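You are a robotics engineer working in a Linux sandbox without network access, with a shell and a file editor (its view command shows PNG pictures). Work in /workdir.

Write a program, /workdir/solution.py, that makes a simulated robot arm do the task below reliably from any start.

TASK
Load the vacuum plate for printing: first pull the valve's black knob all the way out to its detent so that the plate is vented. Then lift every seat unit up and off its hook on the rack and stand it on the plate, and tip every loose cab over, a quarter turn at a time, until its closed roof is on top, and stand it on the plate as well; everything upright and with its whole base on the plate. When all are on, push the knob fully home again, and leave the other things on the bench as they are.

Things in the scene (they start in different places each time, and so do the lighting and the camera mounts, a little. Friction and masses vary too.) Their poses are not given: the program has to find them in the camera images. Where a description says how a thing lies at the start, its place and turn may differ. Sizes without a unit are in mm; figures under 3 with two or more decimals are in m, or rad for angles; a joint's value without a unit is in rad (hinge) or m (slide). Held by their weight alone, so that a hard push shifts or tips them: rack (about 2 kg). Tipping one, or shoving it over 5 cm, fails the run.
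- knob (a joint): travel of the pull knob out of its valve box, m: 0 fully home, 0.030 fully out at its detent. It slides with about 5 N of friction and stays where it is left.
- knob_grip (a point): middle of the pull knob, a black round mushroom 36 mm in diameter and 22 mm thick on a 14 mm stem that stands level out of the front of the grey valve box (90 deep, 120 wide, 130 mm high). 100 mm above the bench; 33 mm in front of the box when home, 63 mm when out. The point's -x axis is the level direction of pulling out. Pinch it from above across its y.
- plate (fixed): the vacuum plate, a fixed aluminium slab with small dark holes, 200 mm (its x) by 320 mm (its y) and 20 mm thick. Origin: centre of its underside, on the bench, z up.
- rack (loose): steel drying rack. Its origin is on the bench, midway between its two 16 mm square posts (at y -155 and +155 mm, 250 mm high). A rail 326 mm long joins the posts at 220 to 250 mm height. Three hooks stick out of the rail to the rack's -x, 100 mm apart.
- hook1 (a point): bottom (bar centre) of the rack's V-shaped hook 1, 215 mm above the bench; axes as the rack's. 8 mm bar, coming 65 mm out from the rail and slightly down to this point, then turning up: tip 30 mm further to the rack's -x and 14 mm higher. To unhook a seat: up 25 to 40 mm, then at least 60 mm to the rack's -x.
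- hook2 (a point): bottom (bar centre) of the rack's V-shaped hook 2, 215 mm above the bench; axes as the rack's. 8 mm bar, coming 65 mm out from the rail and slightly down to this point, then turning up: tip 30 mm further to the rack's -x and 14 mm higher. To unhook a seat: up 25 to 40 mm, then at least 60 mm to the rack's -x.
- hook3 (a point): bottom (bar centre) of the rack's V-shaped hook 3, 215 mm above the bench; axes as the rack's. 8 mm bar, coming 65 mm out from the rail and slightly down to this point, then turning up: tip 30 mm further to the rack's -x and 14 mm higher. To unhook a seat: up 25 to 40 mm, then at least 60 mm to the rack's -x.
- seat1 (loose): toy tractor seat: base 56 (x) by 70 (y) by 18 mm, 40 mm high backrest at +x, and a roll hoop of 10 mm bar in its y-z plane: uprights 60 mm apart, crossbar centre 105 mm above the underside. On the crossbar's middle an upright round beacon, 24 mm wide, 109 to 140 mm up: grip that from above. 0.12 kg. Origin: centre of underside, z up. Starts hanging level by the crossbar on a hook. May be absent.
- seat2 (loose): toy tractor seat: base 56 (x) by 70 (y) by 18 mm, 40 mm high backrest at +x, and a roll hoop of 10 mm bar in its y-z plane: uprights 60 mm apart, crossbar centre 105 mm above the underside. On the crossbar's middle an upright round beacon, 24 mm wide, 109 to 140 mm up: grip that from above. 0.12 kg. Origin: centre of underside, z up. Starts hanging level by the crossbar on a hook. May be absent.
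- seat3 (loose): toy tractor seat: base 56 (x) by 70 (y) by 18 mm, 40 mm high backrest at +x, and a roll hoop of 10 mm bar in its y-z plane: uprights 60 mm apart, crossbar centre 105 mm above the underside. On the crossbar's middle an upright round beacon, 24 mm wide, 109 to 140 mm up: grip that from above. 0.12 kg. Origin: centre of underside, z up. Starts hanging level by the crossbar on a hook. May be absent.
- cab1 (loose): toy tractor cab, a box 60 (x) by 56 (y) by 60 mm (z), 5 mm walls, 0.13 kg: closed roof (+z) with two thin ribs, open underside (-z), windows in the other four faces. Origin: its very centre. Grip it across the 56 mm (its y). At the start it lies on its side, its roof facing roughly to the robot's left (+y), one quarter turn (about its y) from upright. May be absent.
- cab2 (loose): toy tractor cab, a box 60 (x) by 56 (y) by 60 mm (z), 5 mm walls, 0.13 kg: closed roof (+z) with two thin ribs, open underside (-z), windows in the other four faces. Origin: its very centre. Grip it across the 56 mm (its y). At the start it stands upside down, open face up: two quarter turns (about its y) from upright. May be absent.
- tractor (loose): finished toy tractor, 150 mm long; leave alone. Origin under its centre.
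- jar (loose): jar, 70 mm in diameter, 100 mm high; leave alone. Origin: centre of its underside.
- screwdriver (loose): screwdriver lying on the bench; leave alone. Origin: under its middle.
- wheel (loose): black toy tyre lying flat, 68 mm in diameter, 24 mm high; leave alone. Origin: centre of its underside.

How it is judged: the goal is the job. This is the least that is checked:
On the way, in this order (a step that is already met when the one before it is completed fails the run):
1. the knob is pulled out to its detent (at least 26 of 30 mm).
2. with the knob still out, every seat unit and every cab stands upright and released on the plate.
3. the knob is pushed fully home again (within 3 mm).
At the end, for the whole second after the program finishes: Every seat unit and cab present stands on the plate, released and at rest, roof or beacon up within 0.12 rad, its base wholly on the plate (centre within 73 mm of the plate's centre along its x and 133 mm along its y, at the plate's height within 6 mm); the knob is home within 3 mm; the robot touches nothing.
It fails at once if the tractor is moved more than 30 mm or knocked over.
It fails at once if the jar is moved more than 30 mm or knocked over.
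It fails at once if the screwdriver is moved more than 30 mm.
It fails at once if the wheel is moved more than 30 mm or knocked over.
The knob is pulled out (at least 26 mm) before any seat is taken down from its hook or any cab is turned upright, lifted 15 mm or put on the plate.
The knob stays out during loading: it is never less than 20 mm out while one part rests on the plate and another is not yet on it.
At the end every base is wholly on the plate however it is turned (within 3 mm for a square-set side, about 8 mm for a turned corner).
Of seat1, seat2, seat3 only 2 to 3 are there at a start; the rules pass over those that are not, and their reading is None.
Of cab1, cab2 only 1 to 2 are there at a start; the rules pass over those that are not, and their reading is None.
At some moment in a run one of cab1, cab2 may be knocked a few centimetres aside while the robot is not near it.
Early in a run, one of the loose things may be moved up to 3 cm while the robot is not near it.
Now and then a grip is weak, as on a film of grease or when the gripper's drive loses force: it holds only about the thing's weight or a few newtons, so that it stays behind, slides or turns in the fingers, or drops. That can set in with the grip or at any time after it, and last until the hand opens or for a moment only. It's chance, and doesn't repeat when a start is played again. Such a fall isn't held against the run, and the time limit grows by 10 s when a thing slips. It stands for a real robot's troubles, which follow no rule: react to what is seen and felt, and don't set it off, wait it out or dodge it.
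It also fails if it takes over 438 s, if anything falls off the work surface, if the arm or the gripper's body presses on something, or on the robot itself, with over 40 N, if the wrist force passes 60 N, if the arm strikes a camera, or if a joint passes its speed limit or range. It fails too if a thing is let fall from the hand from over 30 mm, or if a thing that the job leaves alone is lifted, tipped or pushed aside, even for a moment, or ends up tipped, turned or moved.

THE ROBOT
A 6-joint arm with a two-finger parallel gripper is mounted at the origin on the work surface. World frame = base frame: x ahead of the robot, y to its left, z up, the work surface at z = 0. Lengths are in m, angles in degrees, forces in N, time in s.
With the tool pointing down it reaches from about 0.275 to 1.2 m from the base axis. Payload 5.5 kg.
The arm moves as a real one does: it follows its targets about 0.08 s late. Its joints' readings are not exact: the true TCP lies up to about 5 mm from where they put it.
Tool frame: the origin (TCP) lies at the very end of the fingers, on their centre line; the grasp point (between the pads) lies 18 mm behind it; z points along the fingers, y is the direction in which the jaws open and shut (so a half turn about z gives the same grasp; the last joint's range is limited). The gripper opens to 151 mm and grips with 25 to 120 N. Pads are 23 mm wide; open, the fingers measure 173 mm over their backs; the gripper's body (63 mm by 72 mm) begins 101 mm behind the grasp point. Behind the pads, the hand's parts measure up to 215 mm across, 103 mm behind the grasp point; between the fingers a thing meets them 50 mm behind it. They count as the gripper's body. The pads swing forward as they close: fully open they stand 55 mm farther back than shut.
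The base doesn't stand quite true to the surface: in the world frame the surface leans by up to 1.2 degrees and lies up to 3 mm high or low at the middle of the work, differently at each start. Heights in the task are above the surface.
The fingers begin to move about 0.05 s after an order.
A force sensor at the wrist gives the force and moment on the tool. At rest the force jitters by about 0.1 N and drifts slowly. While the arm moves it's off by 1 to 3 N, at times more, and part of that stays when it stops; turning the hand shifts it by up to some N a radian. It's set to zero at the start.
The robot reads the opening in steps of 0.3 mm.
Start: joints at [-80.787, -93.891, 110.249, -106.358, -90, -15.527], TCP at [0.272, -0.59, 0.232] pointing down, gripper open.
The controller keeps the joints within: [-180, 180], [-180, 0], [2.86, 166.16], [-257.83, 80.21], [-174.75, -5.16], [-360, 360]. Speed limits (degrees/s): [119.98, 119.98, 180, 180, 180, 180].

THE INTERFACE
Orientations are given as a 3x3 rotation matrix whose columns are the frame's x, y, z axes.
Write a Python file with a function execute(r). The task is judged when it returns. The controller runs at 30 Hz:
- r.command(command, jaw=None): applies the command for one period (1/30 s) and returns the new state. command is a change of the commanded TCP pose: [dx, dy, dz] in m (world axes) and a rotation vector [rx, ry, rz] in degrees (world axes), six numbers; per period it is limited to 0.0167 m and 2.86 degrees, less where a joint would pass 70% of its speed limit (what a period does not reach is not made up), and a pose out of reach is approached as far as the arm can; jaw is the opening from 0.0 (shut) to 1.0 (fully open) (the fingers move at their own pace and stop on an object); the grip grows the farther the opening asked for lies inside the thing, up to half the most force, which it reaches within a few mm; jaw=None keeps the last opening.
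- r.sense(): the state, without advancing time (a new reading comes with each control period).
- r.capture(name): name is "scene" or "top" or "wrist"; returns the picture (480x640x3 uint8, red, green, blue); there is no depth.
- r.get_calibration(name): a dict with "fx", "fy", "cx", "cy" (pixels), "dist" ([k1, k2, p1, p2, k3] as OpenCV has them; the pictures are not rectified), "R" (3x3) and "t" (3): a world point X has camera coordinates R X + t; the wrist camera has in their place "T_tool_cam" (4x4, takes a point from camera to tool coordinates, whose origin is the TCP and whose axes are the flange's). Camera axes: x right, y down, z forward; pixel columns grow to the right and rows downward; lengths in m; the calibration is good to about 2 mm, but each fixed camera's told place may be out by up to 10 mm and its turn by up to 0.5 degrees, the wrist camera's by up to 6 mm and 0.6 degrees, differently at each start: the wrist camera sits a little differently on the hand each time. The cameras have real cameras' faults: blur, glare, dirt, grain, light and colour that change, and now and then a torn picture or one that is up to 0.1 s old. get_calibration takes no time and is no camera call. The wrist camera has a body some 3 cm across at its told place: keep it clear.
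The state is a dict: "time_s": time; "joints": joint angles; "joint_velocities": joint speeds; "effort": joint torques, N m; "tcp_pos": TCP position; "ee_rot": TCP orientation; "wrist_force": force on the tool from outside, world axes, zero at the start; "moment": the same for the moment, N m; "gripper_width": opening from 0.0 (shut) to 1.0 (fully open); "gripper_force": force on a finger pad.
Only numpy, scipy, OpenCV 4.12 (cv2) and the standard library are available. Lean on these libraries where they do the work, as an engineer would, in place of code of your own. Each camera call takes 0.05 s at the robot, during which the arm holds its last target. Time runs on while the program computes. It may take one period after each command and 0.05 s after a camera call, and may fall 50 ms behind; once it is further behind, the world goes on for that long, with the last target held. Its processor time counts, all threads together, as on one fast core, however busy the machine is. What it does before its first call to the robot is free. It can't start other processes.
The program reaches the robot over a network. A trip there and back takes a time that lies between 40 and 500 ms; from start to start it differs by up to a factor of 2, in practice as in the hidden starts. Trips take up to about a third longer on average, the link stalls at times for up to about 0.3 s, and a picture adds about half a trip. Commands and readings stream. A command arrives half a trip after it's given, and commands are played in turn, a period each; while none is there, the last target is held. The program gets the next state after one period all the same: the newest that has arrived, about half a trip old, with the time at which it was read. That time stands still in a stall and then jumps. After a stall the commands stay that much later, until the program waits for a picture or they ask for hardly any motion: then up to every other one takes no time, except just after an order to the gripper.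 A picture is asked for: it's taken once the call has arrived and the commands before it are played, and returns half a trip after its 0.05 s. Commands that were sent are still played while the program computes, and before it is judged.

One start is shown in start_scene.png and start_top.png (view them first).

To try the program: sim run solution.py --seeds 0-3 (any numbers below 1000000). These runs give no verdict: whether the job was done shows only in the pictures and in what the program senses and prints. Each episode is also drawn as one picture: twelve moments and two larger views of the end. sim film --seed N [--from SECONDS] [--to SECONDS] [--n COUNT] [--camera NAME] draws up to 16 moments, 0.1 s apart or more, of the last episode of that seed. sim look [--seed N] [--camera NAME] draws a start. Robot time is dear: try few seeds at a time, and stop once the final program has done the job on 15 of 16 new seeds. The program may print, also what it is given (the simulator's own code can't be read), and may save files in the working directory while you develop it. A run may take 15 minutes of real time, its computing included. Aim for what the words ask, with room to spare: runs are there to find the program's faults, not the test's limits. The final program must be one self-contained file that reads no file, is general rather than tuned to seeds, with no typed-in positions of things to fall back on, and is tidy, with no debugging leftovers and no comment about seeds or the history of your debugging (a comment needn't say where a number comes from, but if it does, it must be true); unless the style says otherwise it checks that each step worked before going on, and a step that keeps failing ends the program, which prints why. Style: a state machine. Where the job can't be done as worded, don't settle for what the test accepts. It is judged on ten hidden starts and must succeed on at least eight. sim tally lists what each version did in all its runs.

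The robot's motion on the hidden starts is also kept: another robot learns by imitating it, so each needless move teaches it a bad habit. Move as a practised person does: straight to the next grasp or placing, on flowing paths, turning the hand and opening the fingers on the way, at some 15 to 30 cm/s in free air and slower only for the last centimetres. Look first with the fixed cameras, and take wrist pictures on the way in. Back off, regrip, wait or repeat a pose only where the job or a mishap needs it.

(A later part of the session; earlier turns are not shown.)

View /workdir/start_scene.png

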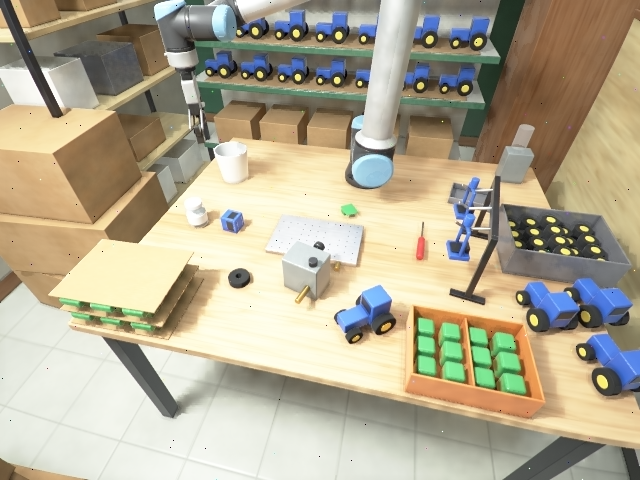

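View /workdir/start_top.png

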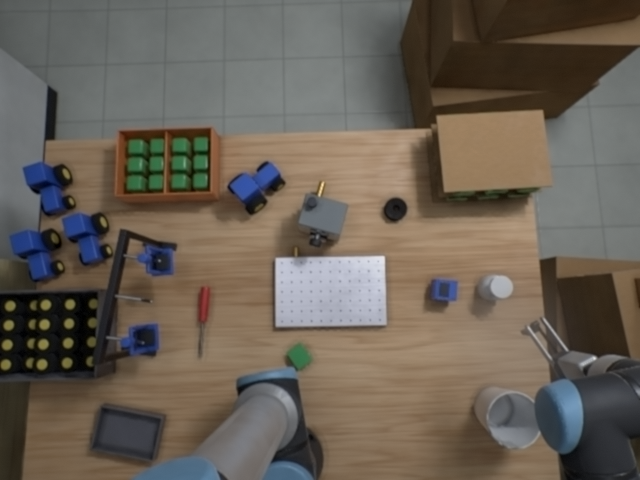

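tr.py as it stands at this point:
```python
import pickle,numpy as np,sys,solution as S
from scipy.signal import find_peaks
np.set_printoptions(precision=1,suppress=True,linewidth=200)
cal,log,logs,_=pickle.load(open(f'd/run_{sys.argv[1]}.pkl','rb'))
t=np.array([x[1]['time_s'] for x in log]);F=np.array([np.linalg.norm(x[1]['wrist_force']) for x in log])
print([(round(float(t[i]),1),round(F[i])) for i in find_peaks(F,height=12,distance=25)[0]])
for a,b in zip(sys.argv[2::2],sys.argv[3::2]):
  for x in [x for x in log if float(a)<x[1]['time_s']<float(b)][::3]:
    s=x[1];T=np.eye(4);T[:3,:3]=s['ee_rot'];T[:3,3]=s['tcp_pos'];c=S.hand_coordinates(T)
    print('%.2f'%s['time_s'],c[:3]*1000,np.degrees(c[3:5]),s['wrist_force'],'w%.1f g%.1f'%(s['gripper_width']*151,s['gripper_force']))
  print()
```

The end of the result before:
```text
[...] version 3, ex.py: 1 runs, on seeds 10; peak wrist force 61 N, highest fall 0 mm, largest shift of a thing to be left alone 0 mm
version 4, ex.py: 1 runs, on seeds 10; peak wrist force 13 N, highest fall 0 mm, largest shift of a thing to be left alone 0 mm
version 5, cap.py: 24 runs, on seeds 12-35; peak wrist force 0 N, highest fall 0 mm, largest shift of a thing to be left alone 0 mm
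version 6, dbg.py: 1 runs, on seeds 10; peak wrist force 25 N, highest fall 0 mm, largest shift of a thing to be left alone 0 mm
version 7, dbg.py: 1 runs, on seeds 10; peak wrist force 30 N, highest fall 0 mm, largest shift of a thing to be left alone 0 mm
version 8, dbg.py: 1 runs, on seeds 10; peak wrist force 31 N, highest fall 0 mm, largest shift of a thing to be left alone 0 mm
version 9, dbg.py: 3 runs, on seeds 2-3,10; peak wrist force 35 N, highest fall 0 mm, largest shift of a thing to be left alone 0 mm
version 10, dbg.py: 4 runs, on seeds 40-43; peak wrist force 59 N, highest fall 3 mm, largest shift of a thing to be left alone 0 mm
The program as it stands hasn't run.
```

```bash
cd /workdir && cat > gs.py <<'E'
import pickle,numpy as np,sys,solution as S
np.set_printoptions(precision=1,suppress=True,linewidth=200)
for h in sys.argv[1:]:
  cal,log,logs,_=pickle.load(open(f'd/run_{h}.pkl','rb'))
  L=[x for x in log if x[0]=='c']
  g=np.array([x[1]['gripper_force'] for x in L]);j=np.array([x[3] for x in L])*151;t=np.array([x[1]['time_s'] for x in L]);w=np.array([x[1]['gripper_width'] for x in L])*151
  i=0;print(h)
  while i<len(g):
    if g[i]>4:
      k=i
      while k<len(g) and j[k]<j[i]+5:k+=1
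      print('  t %.1f-%.1f w %.1f:'%(t[i],t[k-1],w[i+5]),' '.join('%.0f'%x for x in g[i:k:4]))
      i=k+20
    else:i+=1
E
python3 gs.py ff1d ebc2 b3cb 1206 5627 b3fb; ls d | grep -c shot; du -sh d; sim run --help
```

```text
ff1d
  t 7.6-9.6 w 34.8: 4 15 19 19 19 19 19 19 19 19 19 19 19 19 19
  t 15.2-19.7 w 22.8: 7 19 19 19 19 18 18 18 18 18 18 18 18 18 18 18 18 18 18 18 18 18 18 18 18 18 18 18 19 19
  t 25.4-29.9 w 22.8: 4 19 19 19 19 19 19 19 19 19 19 19 19 19 19 19 19 19 19 19 19 19 19 19 19 19 19 19 19 19
  t 35.4-41.3 w 22.8: 9 19 19 19 19 19 19 19 19 19 19 19 19 19 19 19 19 19 19 19 19 19 19 19 19 19 19 19 19 19 19 19 19 19 19 19 19 19
  t 48.2-49.7 w 55.5: 25 26 7 4 4 4 4 2 4 4 0 0
  t 56.8-61.3 w 55.8: 16 27 27 27 27 27 27 27 27 27 27 27 27 27 27 27 27 27 27 27 27 27 27 27 27 27 27 27 27 27 27
  t 67.7-73.5 w 55.5: 23 26 8 3 3 3 3 2 3 3 3 3 3 3 3 3 3 3 17 17 18 19 20 21 22 22 21 21 21 21 21 21 20 20 20 20 22 22 22 23
  t 76.1-81.8 w 55.5: 25 26 26 26 26 26 26 26 26 26 26 26 26 26 26 26 26 26 26 26 26 26 26 26 26 26 26 26 26 26 26 26 26 26 26 26 26 26 27
  t 85.9-91.4 w 55.5: 23 26 26 26 26 26 26 26 26 26 26 26 26 26 26 26 26 26 26 26 26 26 26 26 26 26 26 26 26 26 26 26 26 26 26 26 27
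  t 97.6-101.0 w 34.8: 5 17 19 19 19 19 19 19 19 19 19 19 19 19 19 19 19 19 19 19 19 19 19 19 19 19
ebc2
  t 7.0-8.8 w 34.8: 6 19 19 19 19 19 19 19 19 19 19 19 19 18
  t 14.4-18.8 w 22.8: 9 18 18 18 18 18 18 18 18 18 18 18 18 18 18 18 18 18 18 18 18 18 18 18 18 18 18 18 18 18 19
  t 23.9-31.3 w 22.8: 10 19 19 19 19 19 19 19 19 19 19 19 19 19 19 19 19 19 19 19 19 19 19 19 19 19 19 19 19 19 19 19 19 19 19 19 19 19 19 19 19 19 19 19 19 19 19 19 19 19 19 19 19
  t 39.8-45.5 w 55.5: 24 26 26 26 26 26 26 26 26 26 26 26 26 26 26 26 26 26 26 26 26 26 26 26 26 26 26 26 26 26 26 26 26 26 26 26 26 26 26 26
  t 48.5-53.8 w 55.5: 24 26 26 26 26 26 26 26 26 26 26 26 26 26 26 26 26 26 26 26 26 26 26 26 26 26 26 26 26 26 26 26 26 26 26 26 26
  t 60.2-64.7 w 55.5: 24 27 27 27 27 27 27 27 27 27 27 27 27 27 27 27 27 27 27 27 27 27 27 27 27 27 27 27 27 27 27
  t 70.7-73.1 w 34.8: 6 18 19 19 19 19 19 19 19 19 19 19 19 19 19 19 19 19 19
b3cb
  t 6.8-9.0 w 34.8: 6 19 19 19 19 19 19 19 19 19 19 19 19 19 19 18 18
  t 14.4-18.4 w 22.8: 9 18 18 18 18 18 18 18 18 18 18 18 18 18 18 18 18 18 18 18 18 18 18 18 18 18 19 19
  t 23.7-29.4 w 22.8: 9 18 18 18 18 18 18 18 18 18 18 18 18 18 18 18 18 18 18 18 18 18 18 18 18 18 18 18 18 18 18 18 18 18 18 18 18 18 19
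  t 34.9-40.2 w 22.8: 4 18 18 18 18 18 18 18 18 18 18 18 18 18 18 18 18 18 18 18 18 18 18 18 18 18 18 18 18 18 18 18 18 18 18 18 18
  t 47.2-52.2 w 55.5: 14 26 26 26 26 26 26 26 26 26 26 26 26 26 26 26 26 26 26 26 26 26 26 26 26 26 26 26 26 26 26 26 26 26 26 27
  t 55.3-59.8 w 55.5: 24 26 26 26 26 26 26 26 26 26 26 26 26 26 26 26 26 26 26 26 26 26 26 26 26 26 26 26 26 26 26 27
  t 66.0-69.3 w 55.5: 23 26 26 26 26 26 26 26 26 26 26 26 26 26 26 27 27 34 34 27 27 27 27
  t 75.5-77.3 w 34.8: 6 19 19 19 19 19 19 19 19 19 19 19 19 19 20
1206
  t 6.3-8.3 w 34.8: 6 19 19 19 19 19 19 19 19 19 19 19 19 19 19
  t 13.9-17.8 w 22.8: 10 19 19 19 19 19 19 19 19 19 19 19 19 19 19 19 19 19 19 19 19 19 19 19 19 19 19 19
  t 22.9-28.9 w 22.8: 10 19 19 19 19 19 19 19 19 19 19 19 19 19 19 19 19 19 19 19 19 19 19 19 19 19 19 19 19 19 19 19 19 19 19 19 19 19 19 19 19 19
  t 34.2-41.5 w 22.8: 10 19 19 19 19 19 19 19 19 15 17 17 17 17 17 17 17 17 17 17 17 17 17 17 17 17 17 17 17 17 17 17 17 17 17 17 17 17 17 17 17 17 17 17 17 17 17 17 17 17 17 17 18
  t 48.8-53.3 w 55.5: 24 26 26 26 27 27 27 27 27 27 27 27 27 27 27 27 27 27 27 27 27 27 27 27 27 27 27 27 27 27 27 27
  t 56.7-63.1 w 55.5: 24 26 8 2 2 2 1 2 16 16 16 16 18 21 22 21 20 20 20 20 20 20 20 20 20 20 20 22 26 29 29 28 28 28 28 28 28 28 28 28 28 28 28 30 29 29
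  t 74.6-77.8 w 55.5: 15 26 26 26 27 27 27 27 27 27 27 27 27 27 27 27 27 27 27 27 27 27
  t 83.8-86.2 w 34.8: 6 19 19 19 19 19 19 19 19 19 19 19 19 19 19 19 19 19 19
5627
  t 7.0-9.1 w 34.8: 5 17 19 19 19 19 19 19 19 19 19 19 19 19 19 18
  t 14.7-20.4 w 22.8: 7 19 19 19 19 19 19 19 19 19 19 19 19 19 19 19 19 19 19 19 19 19 19 19 19 19 19 19 19 19 19 19 19 19 19 19 19 19 19 19
  t 25.4-31.3 w 22.8: 7 19 19 19 18 18 18 18 18 18 18 18 18 18 18 18 18 18 18 18 18 18 18 18 18 18 18 18 18 18 18 18 18 18 18 18 18 18 18 18 18 19
  t 37.2-42.1 w 55.2: 21 42 42 42 42 42 42 42 42 42 42 42 42 42 42 42 42 42 42 42 42 42 42 42 42 42 42 42 42 42 42 42 42 42 42
  t 45.4-49.8 w 55.2: 14 42 42 42 42 42 42 42 42 42 42 42 42 42 42 42 42 42 42 42 42 42 42 42 42 42 42 42 42 42 42
  t 55.5-61.1 w 55.2: 14 42 42 42 42 42 42 42 42 42 42 42 42 42 42 42 42 42 42 42 42 42 42 42 42 42 42 42 42 42 42 42 42 42 42 42 42 42 42
  t 69.7-76.6 w 55.2: 20 42 42 42 42 42 42 42 42 42 42 42 42 42 42 42 42 42 42 42 42 42 42 42 42 42 42 42 42 42 42 42 42 42 42 42 42 42 42 42 42 42 42 42 42 42 42 42 42
  t 83.7-90.7 w 55.2: 24 42 42 42 42 42 42 42 42 42 42 42 42 42 42 42 42 42 42 42 42 42 42 42 42 42 42 42 42 42 42 42 42 42 42 42 42 42 42 42 42 42 42 42 42 42 42 42 42 43
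  t 97.7-104.6 w 55.2: 20 42 42 42 42 42 42 42 42 42 42 42 42 42 42 42 42 42 42 42 42 42 42 42 42 42 42 42 42 42 42 42 42 42 42 42 42 42 42 42 42 42 42 42 42 42 42 42 42
  t 111.7-119.1 w 55.2: 20 42 42 42 42 42 42 42 42 42 42 42 42 42 42 42 42 42 42 42 42 42 42 42 42 42 42 42 42 42 42 42 42 42 42 42 42 42 42 42 42 42 42 42 42 42 42 42 42 42 42 42 42
b3fb
  t 6.6-8.5 w 34.8: 5 17 19 19 19 18 18 18 18 19 18 18 18 18 18
  t 14.1-19.0 w 22.8: 4 19 19 19 19 19 19 19 19 19 19 19 19 19 19 19 19 19 19 19 19 19 19 19 19 19 19 19 19 19 19 19 19 19
  t 23.9-28.8 w 22.8: 4 19 19 19 19 19 19 19 19 19 19 19 19 19 19 19 19 19 19 19 19 19 19 19 19 19 19 19 19 19 19 19 19 19
  t 34.0-39.1 w 22.8: 7 19 19 19 19 19 19 19 19 19 19 19 19 19 19 19 19 19 19 19 19 19 19 19 19 19 19 19 19 19 19 19 19 19 19 19
  t 45.0-48.9 w 55.2: 14 42 42 42 42 42 42 42 42 42 42 42 42 42 42 42 42 42 42 42 42 42 42 42 42 42 42
  t 51.5-56.7 w 55.2: 14 42 42 42 42 42 42 42 42 42 42 42 42 42 42 42 42 42 42 42 42 42 42 42 42 42 42 42 42 42 42 42 42 42 42 42 43
  t 62.6-68.8 w 55.2: 14 42 42 42 42 42 42 42 42 42 42 42 42 42 42 42 42 42 42 42 42 42 42 42 42 42 42 42 42 42 42 42 42 42 42 42 42 42 42 42 42 42 42 42
  t 72.3-80.6 w 55.2: 14 42 42 42 42 42 42 42 42 42 42 42 42 42 42 42 42 42 42 42 42 42 42 42 42 42 42 42 42 42 42 42 42 42 42 42 42 42 42 42 42 42 42 42 42 42 42 42 42 42 42 42 42 42 42 42 42 42 42 42
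  t 88.0-91.3 w 55.2: 15 42 42 42 42 42 42 42 42 42 42 42 42 42 42 42 42 42 42 42 42 42
180
396M	d
usage: sim run [-h] [--seeds SEEDS] [--film] program

positional arguments:
  program

options:
  -h, --help     show this help message and exit
  --seeds SEEDS
  --film
```

```bash
cd /workdir && cat t3.py show.py t2.py; for h in ff1d 1206 ebc2 b3cb; do python3 tr.py $h; done; ls pics
```

View /workdir/start_top.png

```text
import os;os.environ['OPENBLAS_NUM_THREADS']='1'
import sys,time;from viz import *
from multiprocessing import Pool
def redo(x):
    sc,part,ih=thaw(x['before']);v=sc.view(x['cam'],x['img'],x['q'],x['w']);st=x['state'];sc.q=[];t=time.time()
    if st=='find_knob':
        if x['goal']:
            if LOOSEN:
                for b in(sc.plate,sc.valve):sc.belief.loosen(b.joint,(4,4,0),(0,0,2))
            sc.q=[S.calibrate_on_fingers(v,sc.tool_chain(x['q']),x['w'])]
        r=sc.see_knob(v,bool(x['goal'])),round(sc.knob_travel*1000,1)
    elif st=='aim': r=sc.see_ahead(v,part)
    elif st=='set_down': r=sc.see_in_hand(v,part,x['q'],ih);r=r if r is None else round(r*1000,1)
    elif st=='check': r=sc.see_released(v,part)
    elif st=='recover': r=sc.search_for(v,part)
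    return sc,part,v,r,time.time()-t
LOOSEN='L' in sys.argv
def one(a):
    n,x=a;sc,part,v,r,t=redo(x)
    q=[(a,round(float(b),2)) for a,b in sc.q] if sc.q and isinstance(sc.q[0],tuple) else np.round(sc.q,2)
    im=overlay(v,sc,2)[140:660,400:1000].copy();cv2.putText(im,'%s %s %.1f'%(n,x['state'],x['t']),(8,24),0,.7,(255,255,255),2)
    return '%s %5.1f %-9s %-4s %-6s sup %.2f %s %.2fs'%(n,x['t'],x['state'],part.name if part else '',r,sc.support[0],q,t),im
if __name__=='__main__':
    L=[(n,x) for n in sys.argv[1].split(',') for x in shots(n) if x['cam']=='wrist' and x['state']!='survey' and eval(sys.argv[2])]
    out=Pool(4).map(one,L);print('\n'.join(o[0] for o in out))
    cv2.imwrite('d/z.png',montage([o[1] for o in out[:12]],3))
import sys;from viz import *
sh=[x for x in shots(sys.argv[1]) if x['state']!='survey'];sel=sys.argv[2] if len(sys.argv)>2 else "x['cam']=='wrist'"
z=int(sys.argv[3]) if len(sys.argv)>3 else 1
o=[]
for x in sh:
    if not eval(sel): continue
    sc,part,ih=thaw(x['after'])
    if x['state']=='set_down': part.chain=sc.tool_chain(x['q'])+(ih,)
    v=sc.view(x['cam'],x['img'],x['q'],x['w']);im=overlay(v,sc,z)
    im=im[:400] if z==1 else im[70*z:330*z,200*z:500*z].copy()
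    cv2.putText(im,'%s %.1f'%(x['state'],x['t']),(8,24),0,.7,(255,255,255),2);o.append(im)
cv2.imwrite('d/z.png',montage(o,3))
import os;os.environ['OPENBLAS_NUM_THREADS']='1'
import pickle,cv2,numpy as np,time,sys,solution as S
from viz import *
from multiprocessing import Pool
class Fake(R):
    def __init__(s,d): s.d=d;s.cal={n:d[n][0] for n in('top','scene','wrist')}
    def sense(s): return s.d['s']
    def capture(s,n): return s.d[n][1][0]
def one(k):
    d=pickle.load(open(f'd/s{k%100}.pkl','rb'));J=S.Job(Fake(d));J.survey();J.watch=lambda p:True;sc,arm,pl=J.scene,J.arm,J.planner;out=[];T=[0];cpu=[]
    rng=np.random.default_rng(k)
    if k>=100:
        for p in sc.parts:
            if p.shape is S.CAB:
                for _ in range(30):
                    old=p.pose;new=S.shift((*rng.uniform(-.04,.04,2),0))@S.spun(old,[rng.uniform(-15,15)])[0]
                    if pl.room_for(S.apply(new,p.balls[:,:3])[None]+[0,0,.0],p.balls[:,3],[b for b in sc.bodies if b is not p and b is not sc.plate])[0]>.004 and sc.plate.shape.distance(S.apply(np.linalg.inv(sc.plate.pose),new[None,:3,3]))[0]>.05: p.rest_at(new);break
    def follow(steps,opening=None):
        arm.readings=steps[-1];T[0]+=len(steps)/30
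        if opening: arm.opening=opening
    arm.follow=follow;arm.grip=lambda w,*a,**k:setattr(arm,'opening',w);arm.release=lambda o:setattr(arm,'opening',o)
    try:
        J.move([(J.knob_grasp()@S.shift((-.01,0,-.1)),S.FAST)],.06);J.move_straight([(J.knob_grasp(),.1)]);sc.set_knob(.03);J.move_straight([(J.knob_grasp(),.1)]);J.let_go(.036)
        while True:
            w=[p for p in sc.parts if not p.loaded]
            if not w:break
            J.part=part=J.next_part(w)
            t=time.time();g=pl.choose(part,arm.pose).grasp
            J.move([(S.backed(g.pose,.08 if part.hook is not None else .11),S.FAST)],g.width+S.JAW_ROOM);cpu.append(time.time()-t)
            for n in range(5):
                t=time.time();J.pick();cpu.append(time.time()-t);tr=J.transfer;g=tr.grasp
                r1=pl.room_along(g.pose[None],(0,.03),g.width+S.JAW_ROOM,part)[0]
                t=time.time();J.carry();cpu.append(time.time()-t);part.hook=None;part.chain=(tr.goal,)
                h=tr.goal@np.linalg.inv(J.in_hand);J.move_straight([(h,.1)]);J.let_go(g.width)
                r2=pl.room_along(h[None],(0,),g.width+S.JAW_ROOM,part)[0]
                lean=lambda p:round(np.degrees(np.arcsin(-p[2,0])))
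                loc=(np.linalg.inv(sc.plate.pose)@tr.goal)[:2,3]*1000
                out.append(f"{part.name[0]}[{lean(g.pose)}>{lean(h)} w{g.width*1000:.0f} r{r1*1000:.0f}/{r2*1000:.0f} t{np.degrees(np.linalg.norm((S.hand_coordinates(g.pose)-S.hand_coordinates(h))[3:])):.0f} @{loc[0]:.0f},{loc[1]:.0f}]")
                if sc.stands_on_plate(part): part.loaded=True;break
        J.move([(J.knob_grasp()@S.shift((-.01,0,-.1)),S.FAST)],.06)
        out.append('k%.0f'%(1000*pl.room_along(J.knob_grasp()[None],(0,.03),.06,sc.knob)[0]))
    except S.Mishap as e: out.append('FAIL '+str(e)+str(np.degrees(arm.readings).round()))
    return f'{k} T{T[0]:.0f} cpu{sum(cpu):.1f}/{max(cpu):.1f} '+' '.join(out)
if __name__=='__main__':
    for l in Pool(4).imap(one,eval(sys.argv[1])):print(l)
[(9.8, 23), (61.6, 19), (70.5, 26), (73.8, 59), (82.1, 18), (101.4, 29)]
[(8.4, 22), (53.5, 15), (58.5, 28), (60.5, 23), (63.3, 32), (74.6, 19), (78.0, 13), (86.3, 26)]
[(9.0, 23), (45.7, 19), (54.0, 22), (64.9, 20), (73.3, 28)]
[(9.2, 27), (52.4, 18), (60.0, 21), (68.6, 13), (77.6, 33)]
film_13_10.png
film_14_10.png
film_39_10.png
film_40_10.png
film_41_10.png
film_44_10.png
film_44_2.png
film_44_3.png
film_48_40.png
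film_48_41.png
film_48_42.png
film_48_43.png
part_0_3.png
part_1_3.png
```

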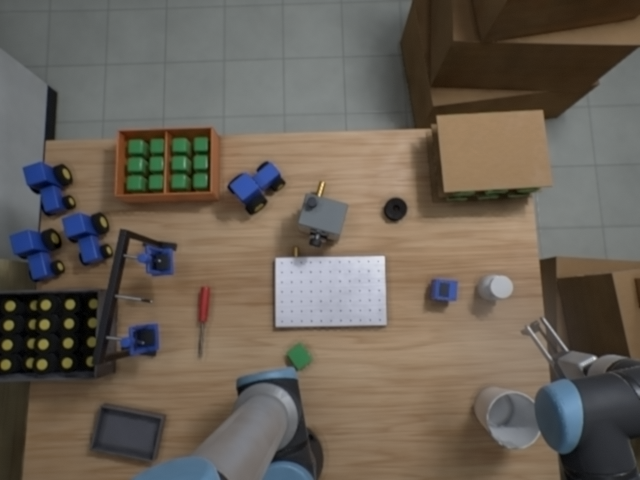

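View /workdir/pics/film_48_43.png

```bash
cd /workdir && cat viz.py; python3 t3.py ff1d,1206,ebc2,b3cb,5627,b3fb "x['state']=='set_down'"; python3 t3.py ff1d,1206 "x['state']=='set_down' and x['t']>41"
```

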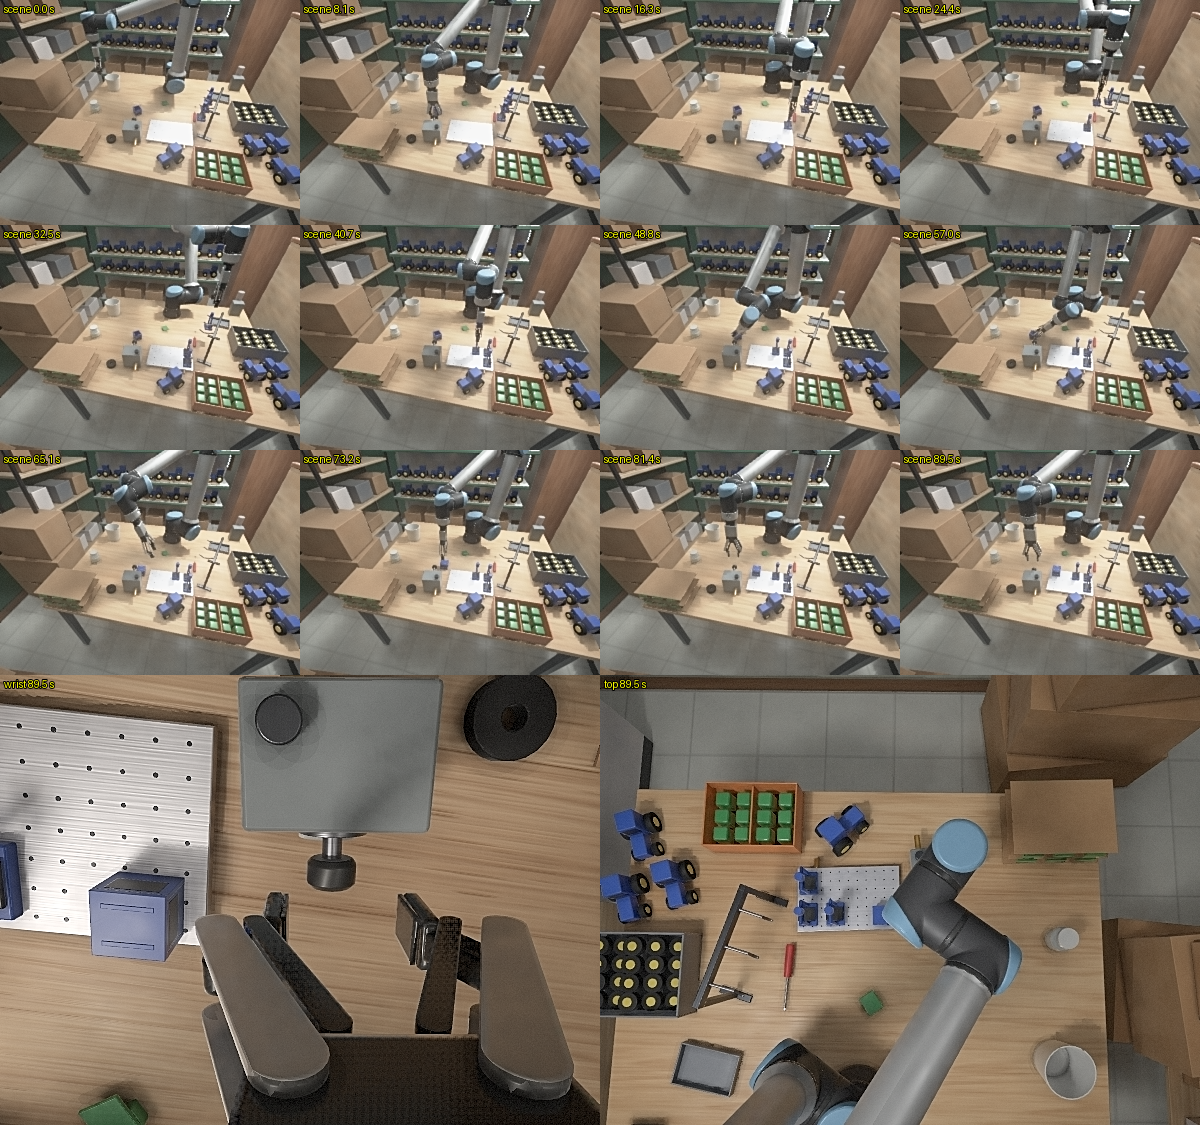

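```text
import cv2,numpy as np,solution as S
def overlay(view,sc,scale=1,bodies=None):
    im=view.image;im=(255*(im/np.percentile(im,97)).clip(0,1)**.75).astype(np.uint8)[:,:,::-1].copy()
    im[view.free==0]=im[view.free==0]*.6+(0,40,0)
    im=cv2.resize(im,None,fx=scale,fy=scale,interpolation=cv2.INTER_CUBIC)
    B=[b for b in sc.bodies if b.chain]
    for b in bodies or B:
        if b.shape in(S.PLATE,S.KNOB,S.VALVE,S.SEAT,S.CAB):
            o=S.outline_of(view,b,B);P=S.apply(b.pose,o.points)
            if b.shape is S.PLATE:P=np.vstack([P,S.apply(b.pose,S.PLATE_HOLES)])
            if len(P):
              for u in view.project(P): cv2.circle(im,((u+.5)*scale-.5).clip(-9999,9999).round().astype(int),int(scale>1.5),(0,0,255),-1)
        else:
            for p in S.moved(b.shape,b.pose):
                cv2.polylines(im,[cv2.convexHull(((view.project(p.corners)+.5)*scale).clip(-9999,9999).astype(np.int32))],True,(0,255,255),1)
    return im
def montage(ims,n):
    ims=list(ims)
    while len(ims)%n: ims.append(ims[0]*0)
    return np.vstack([np.hstack(ims[i:i+n]) for i in range(0,len(ims),n)])
class R:
    def __init__(s,cal):s.cal=cal
    def get_calibration(s,n):return s.cal[n]
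import pickle,io
class U(pickle.Unpickler):
    def persistent_load(s,k): return getattr(S,k)
def thaw(b): return U(io.BytesIO(b)).load()
def shots(n): 
    import glob
    return [pickle.load(open(f,'rb')) for f in sorted(glob.glob(f'd/run_{n}_*.shot'))]
ff1d  17.7 set_down  seat 3.5    sup 0.80 [] 0.06s
ff1d  27.9 set_down  seat 2.9    sup 0.89 [] 0.05s
ff1d  39.2 set_down  seat 3.9    sup 0.91 [] 0.04s
ff1d  59.5 set_down  cab  1.6    sup 0.96 [] 0.03s
ff1d  73.0 set_down  cab  1.5    sup 0.52 [] 0.03s
ff1d  79.6 set_down  cab  1.9    sup 0.84 [] 0.03s
ff1d  89.0 set_down  cab  -1.5   sup 0.96 [] 0.04s
1206  16.2 set_down  seat 2.9    sup 0.85 [] 0.04s
1206  26.9 set_down  seat 2.1    sup 0.89 [] 0.04s
1206  37.7 set_down  seat 6.7    sup 0.87 [] 0.06s
1206  51.4 set_down  cab  0.4    sup 0.91 [] 0.04s
1206  62.8 set_down  cab  None   sup 0.21 [] 0.04s
1206  76.3 set_down  cab  0.7    sup 0.96 [] 0.04s
ebc2  16.9 set_down  seat 4.3    sup 0.71 [] 0.04s
ebc2  26.3 set_down  seat 5.4    sup 0.79 [] 0.04s
ebc2  42.7 set_down  cab  -0.8   sup 0.82 [] 0.03s
ebc2  51.1 set_down  cab  -2.3   sup 1.00 [] 0.04s
ebc2  62.9 set_down  cab  -0.6   sup 0.97 [] 0.04s
b3cb  16.8 set_down  seat 1.7    sup 0.68 [] 0.04s
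b3cb  27.9 set_down  seat 3.6    sup 0.75 [] 0.04s
b3cb  38.7 set_down  seat 3.2    sup 0.78 [] 0.04s
b3cb  50.2 set_down  cab  0.6    sup 0.78 [] 0.04s
b3cb  57.8 set_down  cab  -1.5   sup 1.00 [] 0.04s
b3cb  68.5 set_down  cab  0.5    sup 0.87 [] 0.04s
5627  17.3 set_down  seat 4.3    sup 0.78 [] 0.04s
5627  28.1 set_down  seat 4.5    sup 0.81 [] 0.04s
5627  39.8 set_down  cab  -0.3   sup 0.73 [] 0.05s
5627  47.9 set_down  cab  -0.0   sup 0.97 [] 0.04s
5627  58.1 set_down  cab  0.4    sup 0.99 [] 0.05s
5627  71.0 set_down  cab  0.6    sup 0.96 [] 0.04s
5627  85.1 set_down  cab  1.0    sup 0.95 [] 0.04s
5627  99.1 set_down  cab  1.0    sup 0.96 [] 0.04s
5627 113.1 set_down  cab  1.1    sup 0.96 [] 0.04s
b3fb  16.6 set_down  seat 0.8    sup 0.86 [] 0.05s
b3fb  26.4 set_down  seat 1.1    sup 0.81 [] 0.05s
b3fb  36.6 set_down  seat 0.8    sup 0.82 [] 0.05s
b3fb  46.5 set_down  cab  -2.7   sup 0.72 [] 0.03s
b3fb  54.2 set_down  cab  -1.5   sup 0.84 [] 0.03s
b3fb  66.4 set_down  cab  1.0    sup 0.92 [] 0.02s
b3fb  74.9 set_down  cab  0.1    sup 1.00 [] 0.06s
b3fb  89.4 set_down  cab  0.7    sup 0.77 [] 0.04s
ff1d  59.5 set_down  cab  1.6    sup 0.96 [] 0.04s
ff1d  73.0 set_down  cab  1.5    sup 0.52 [] 0.03s
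ff1d  79.6 set_down  cab  1.9    sup 0.84 [] 0.04s
ff1d  89.0 set_down  cab  -1.5   sup 0.96 [] 0.04s
1206  51.4 set_down  cab  0.4    sup 0.91 [] 0.03s
1206  62.8 set_down  cab  None   sup 0.21 [] 0.04s
1206  76.3 set_down  cab  0.7    sup 0.96 [] 0.04s
```

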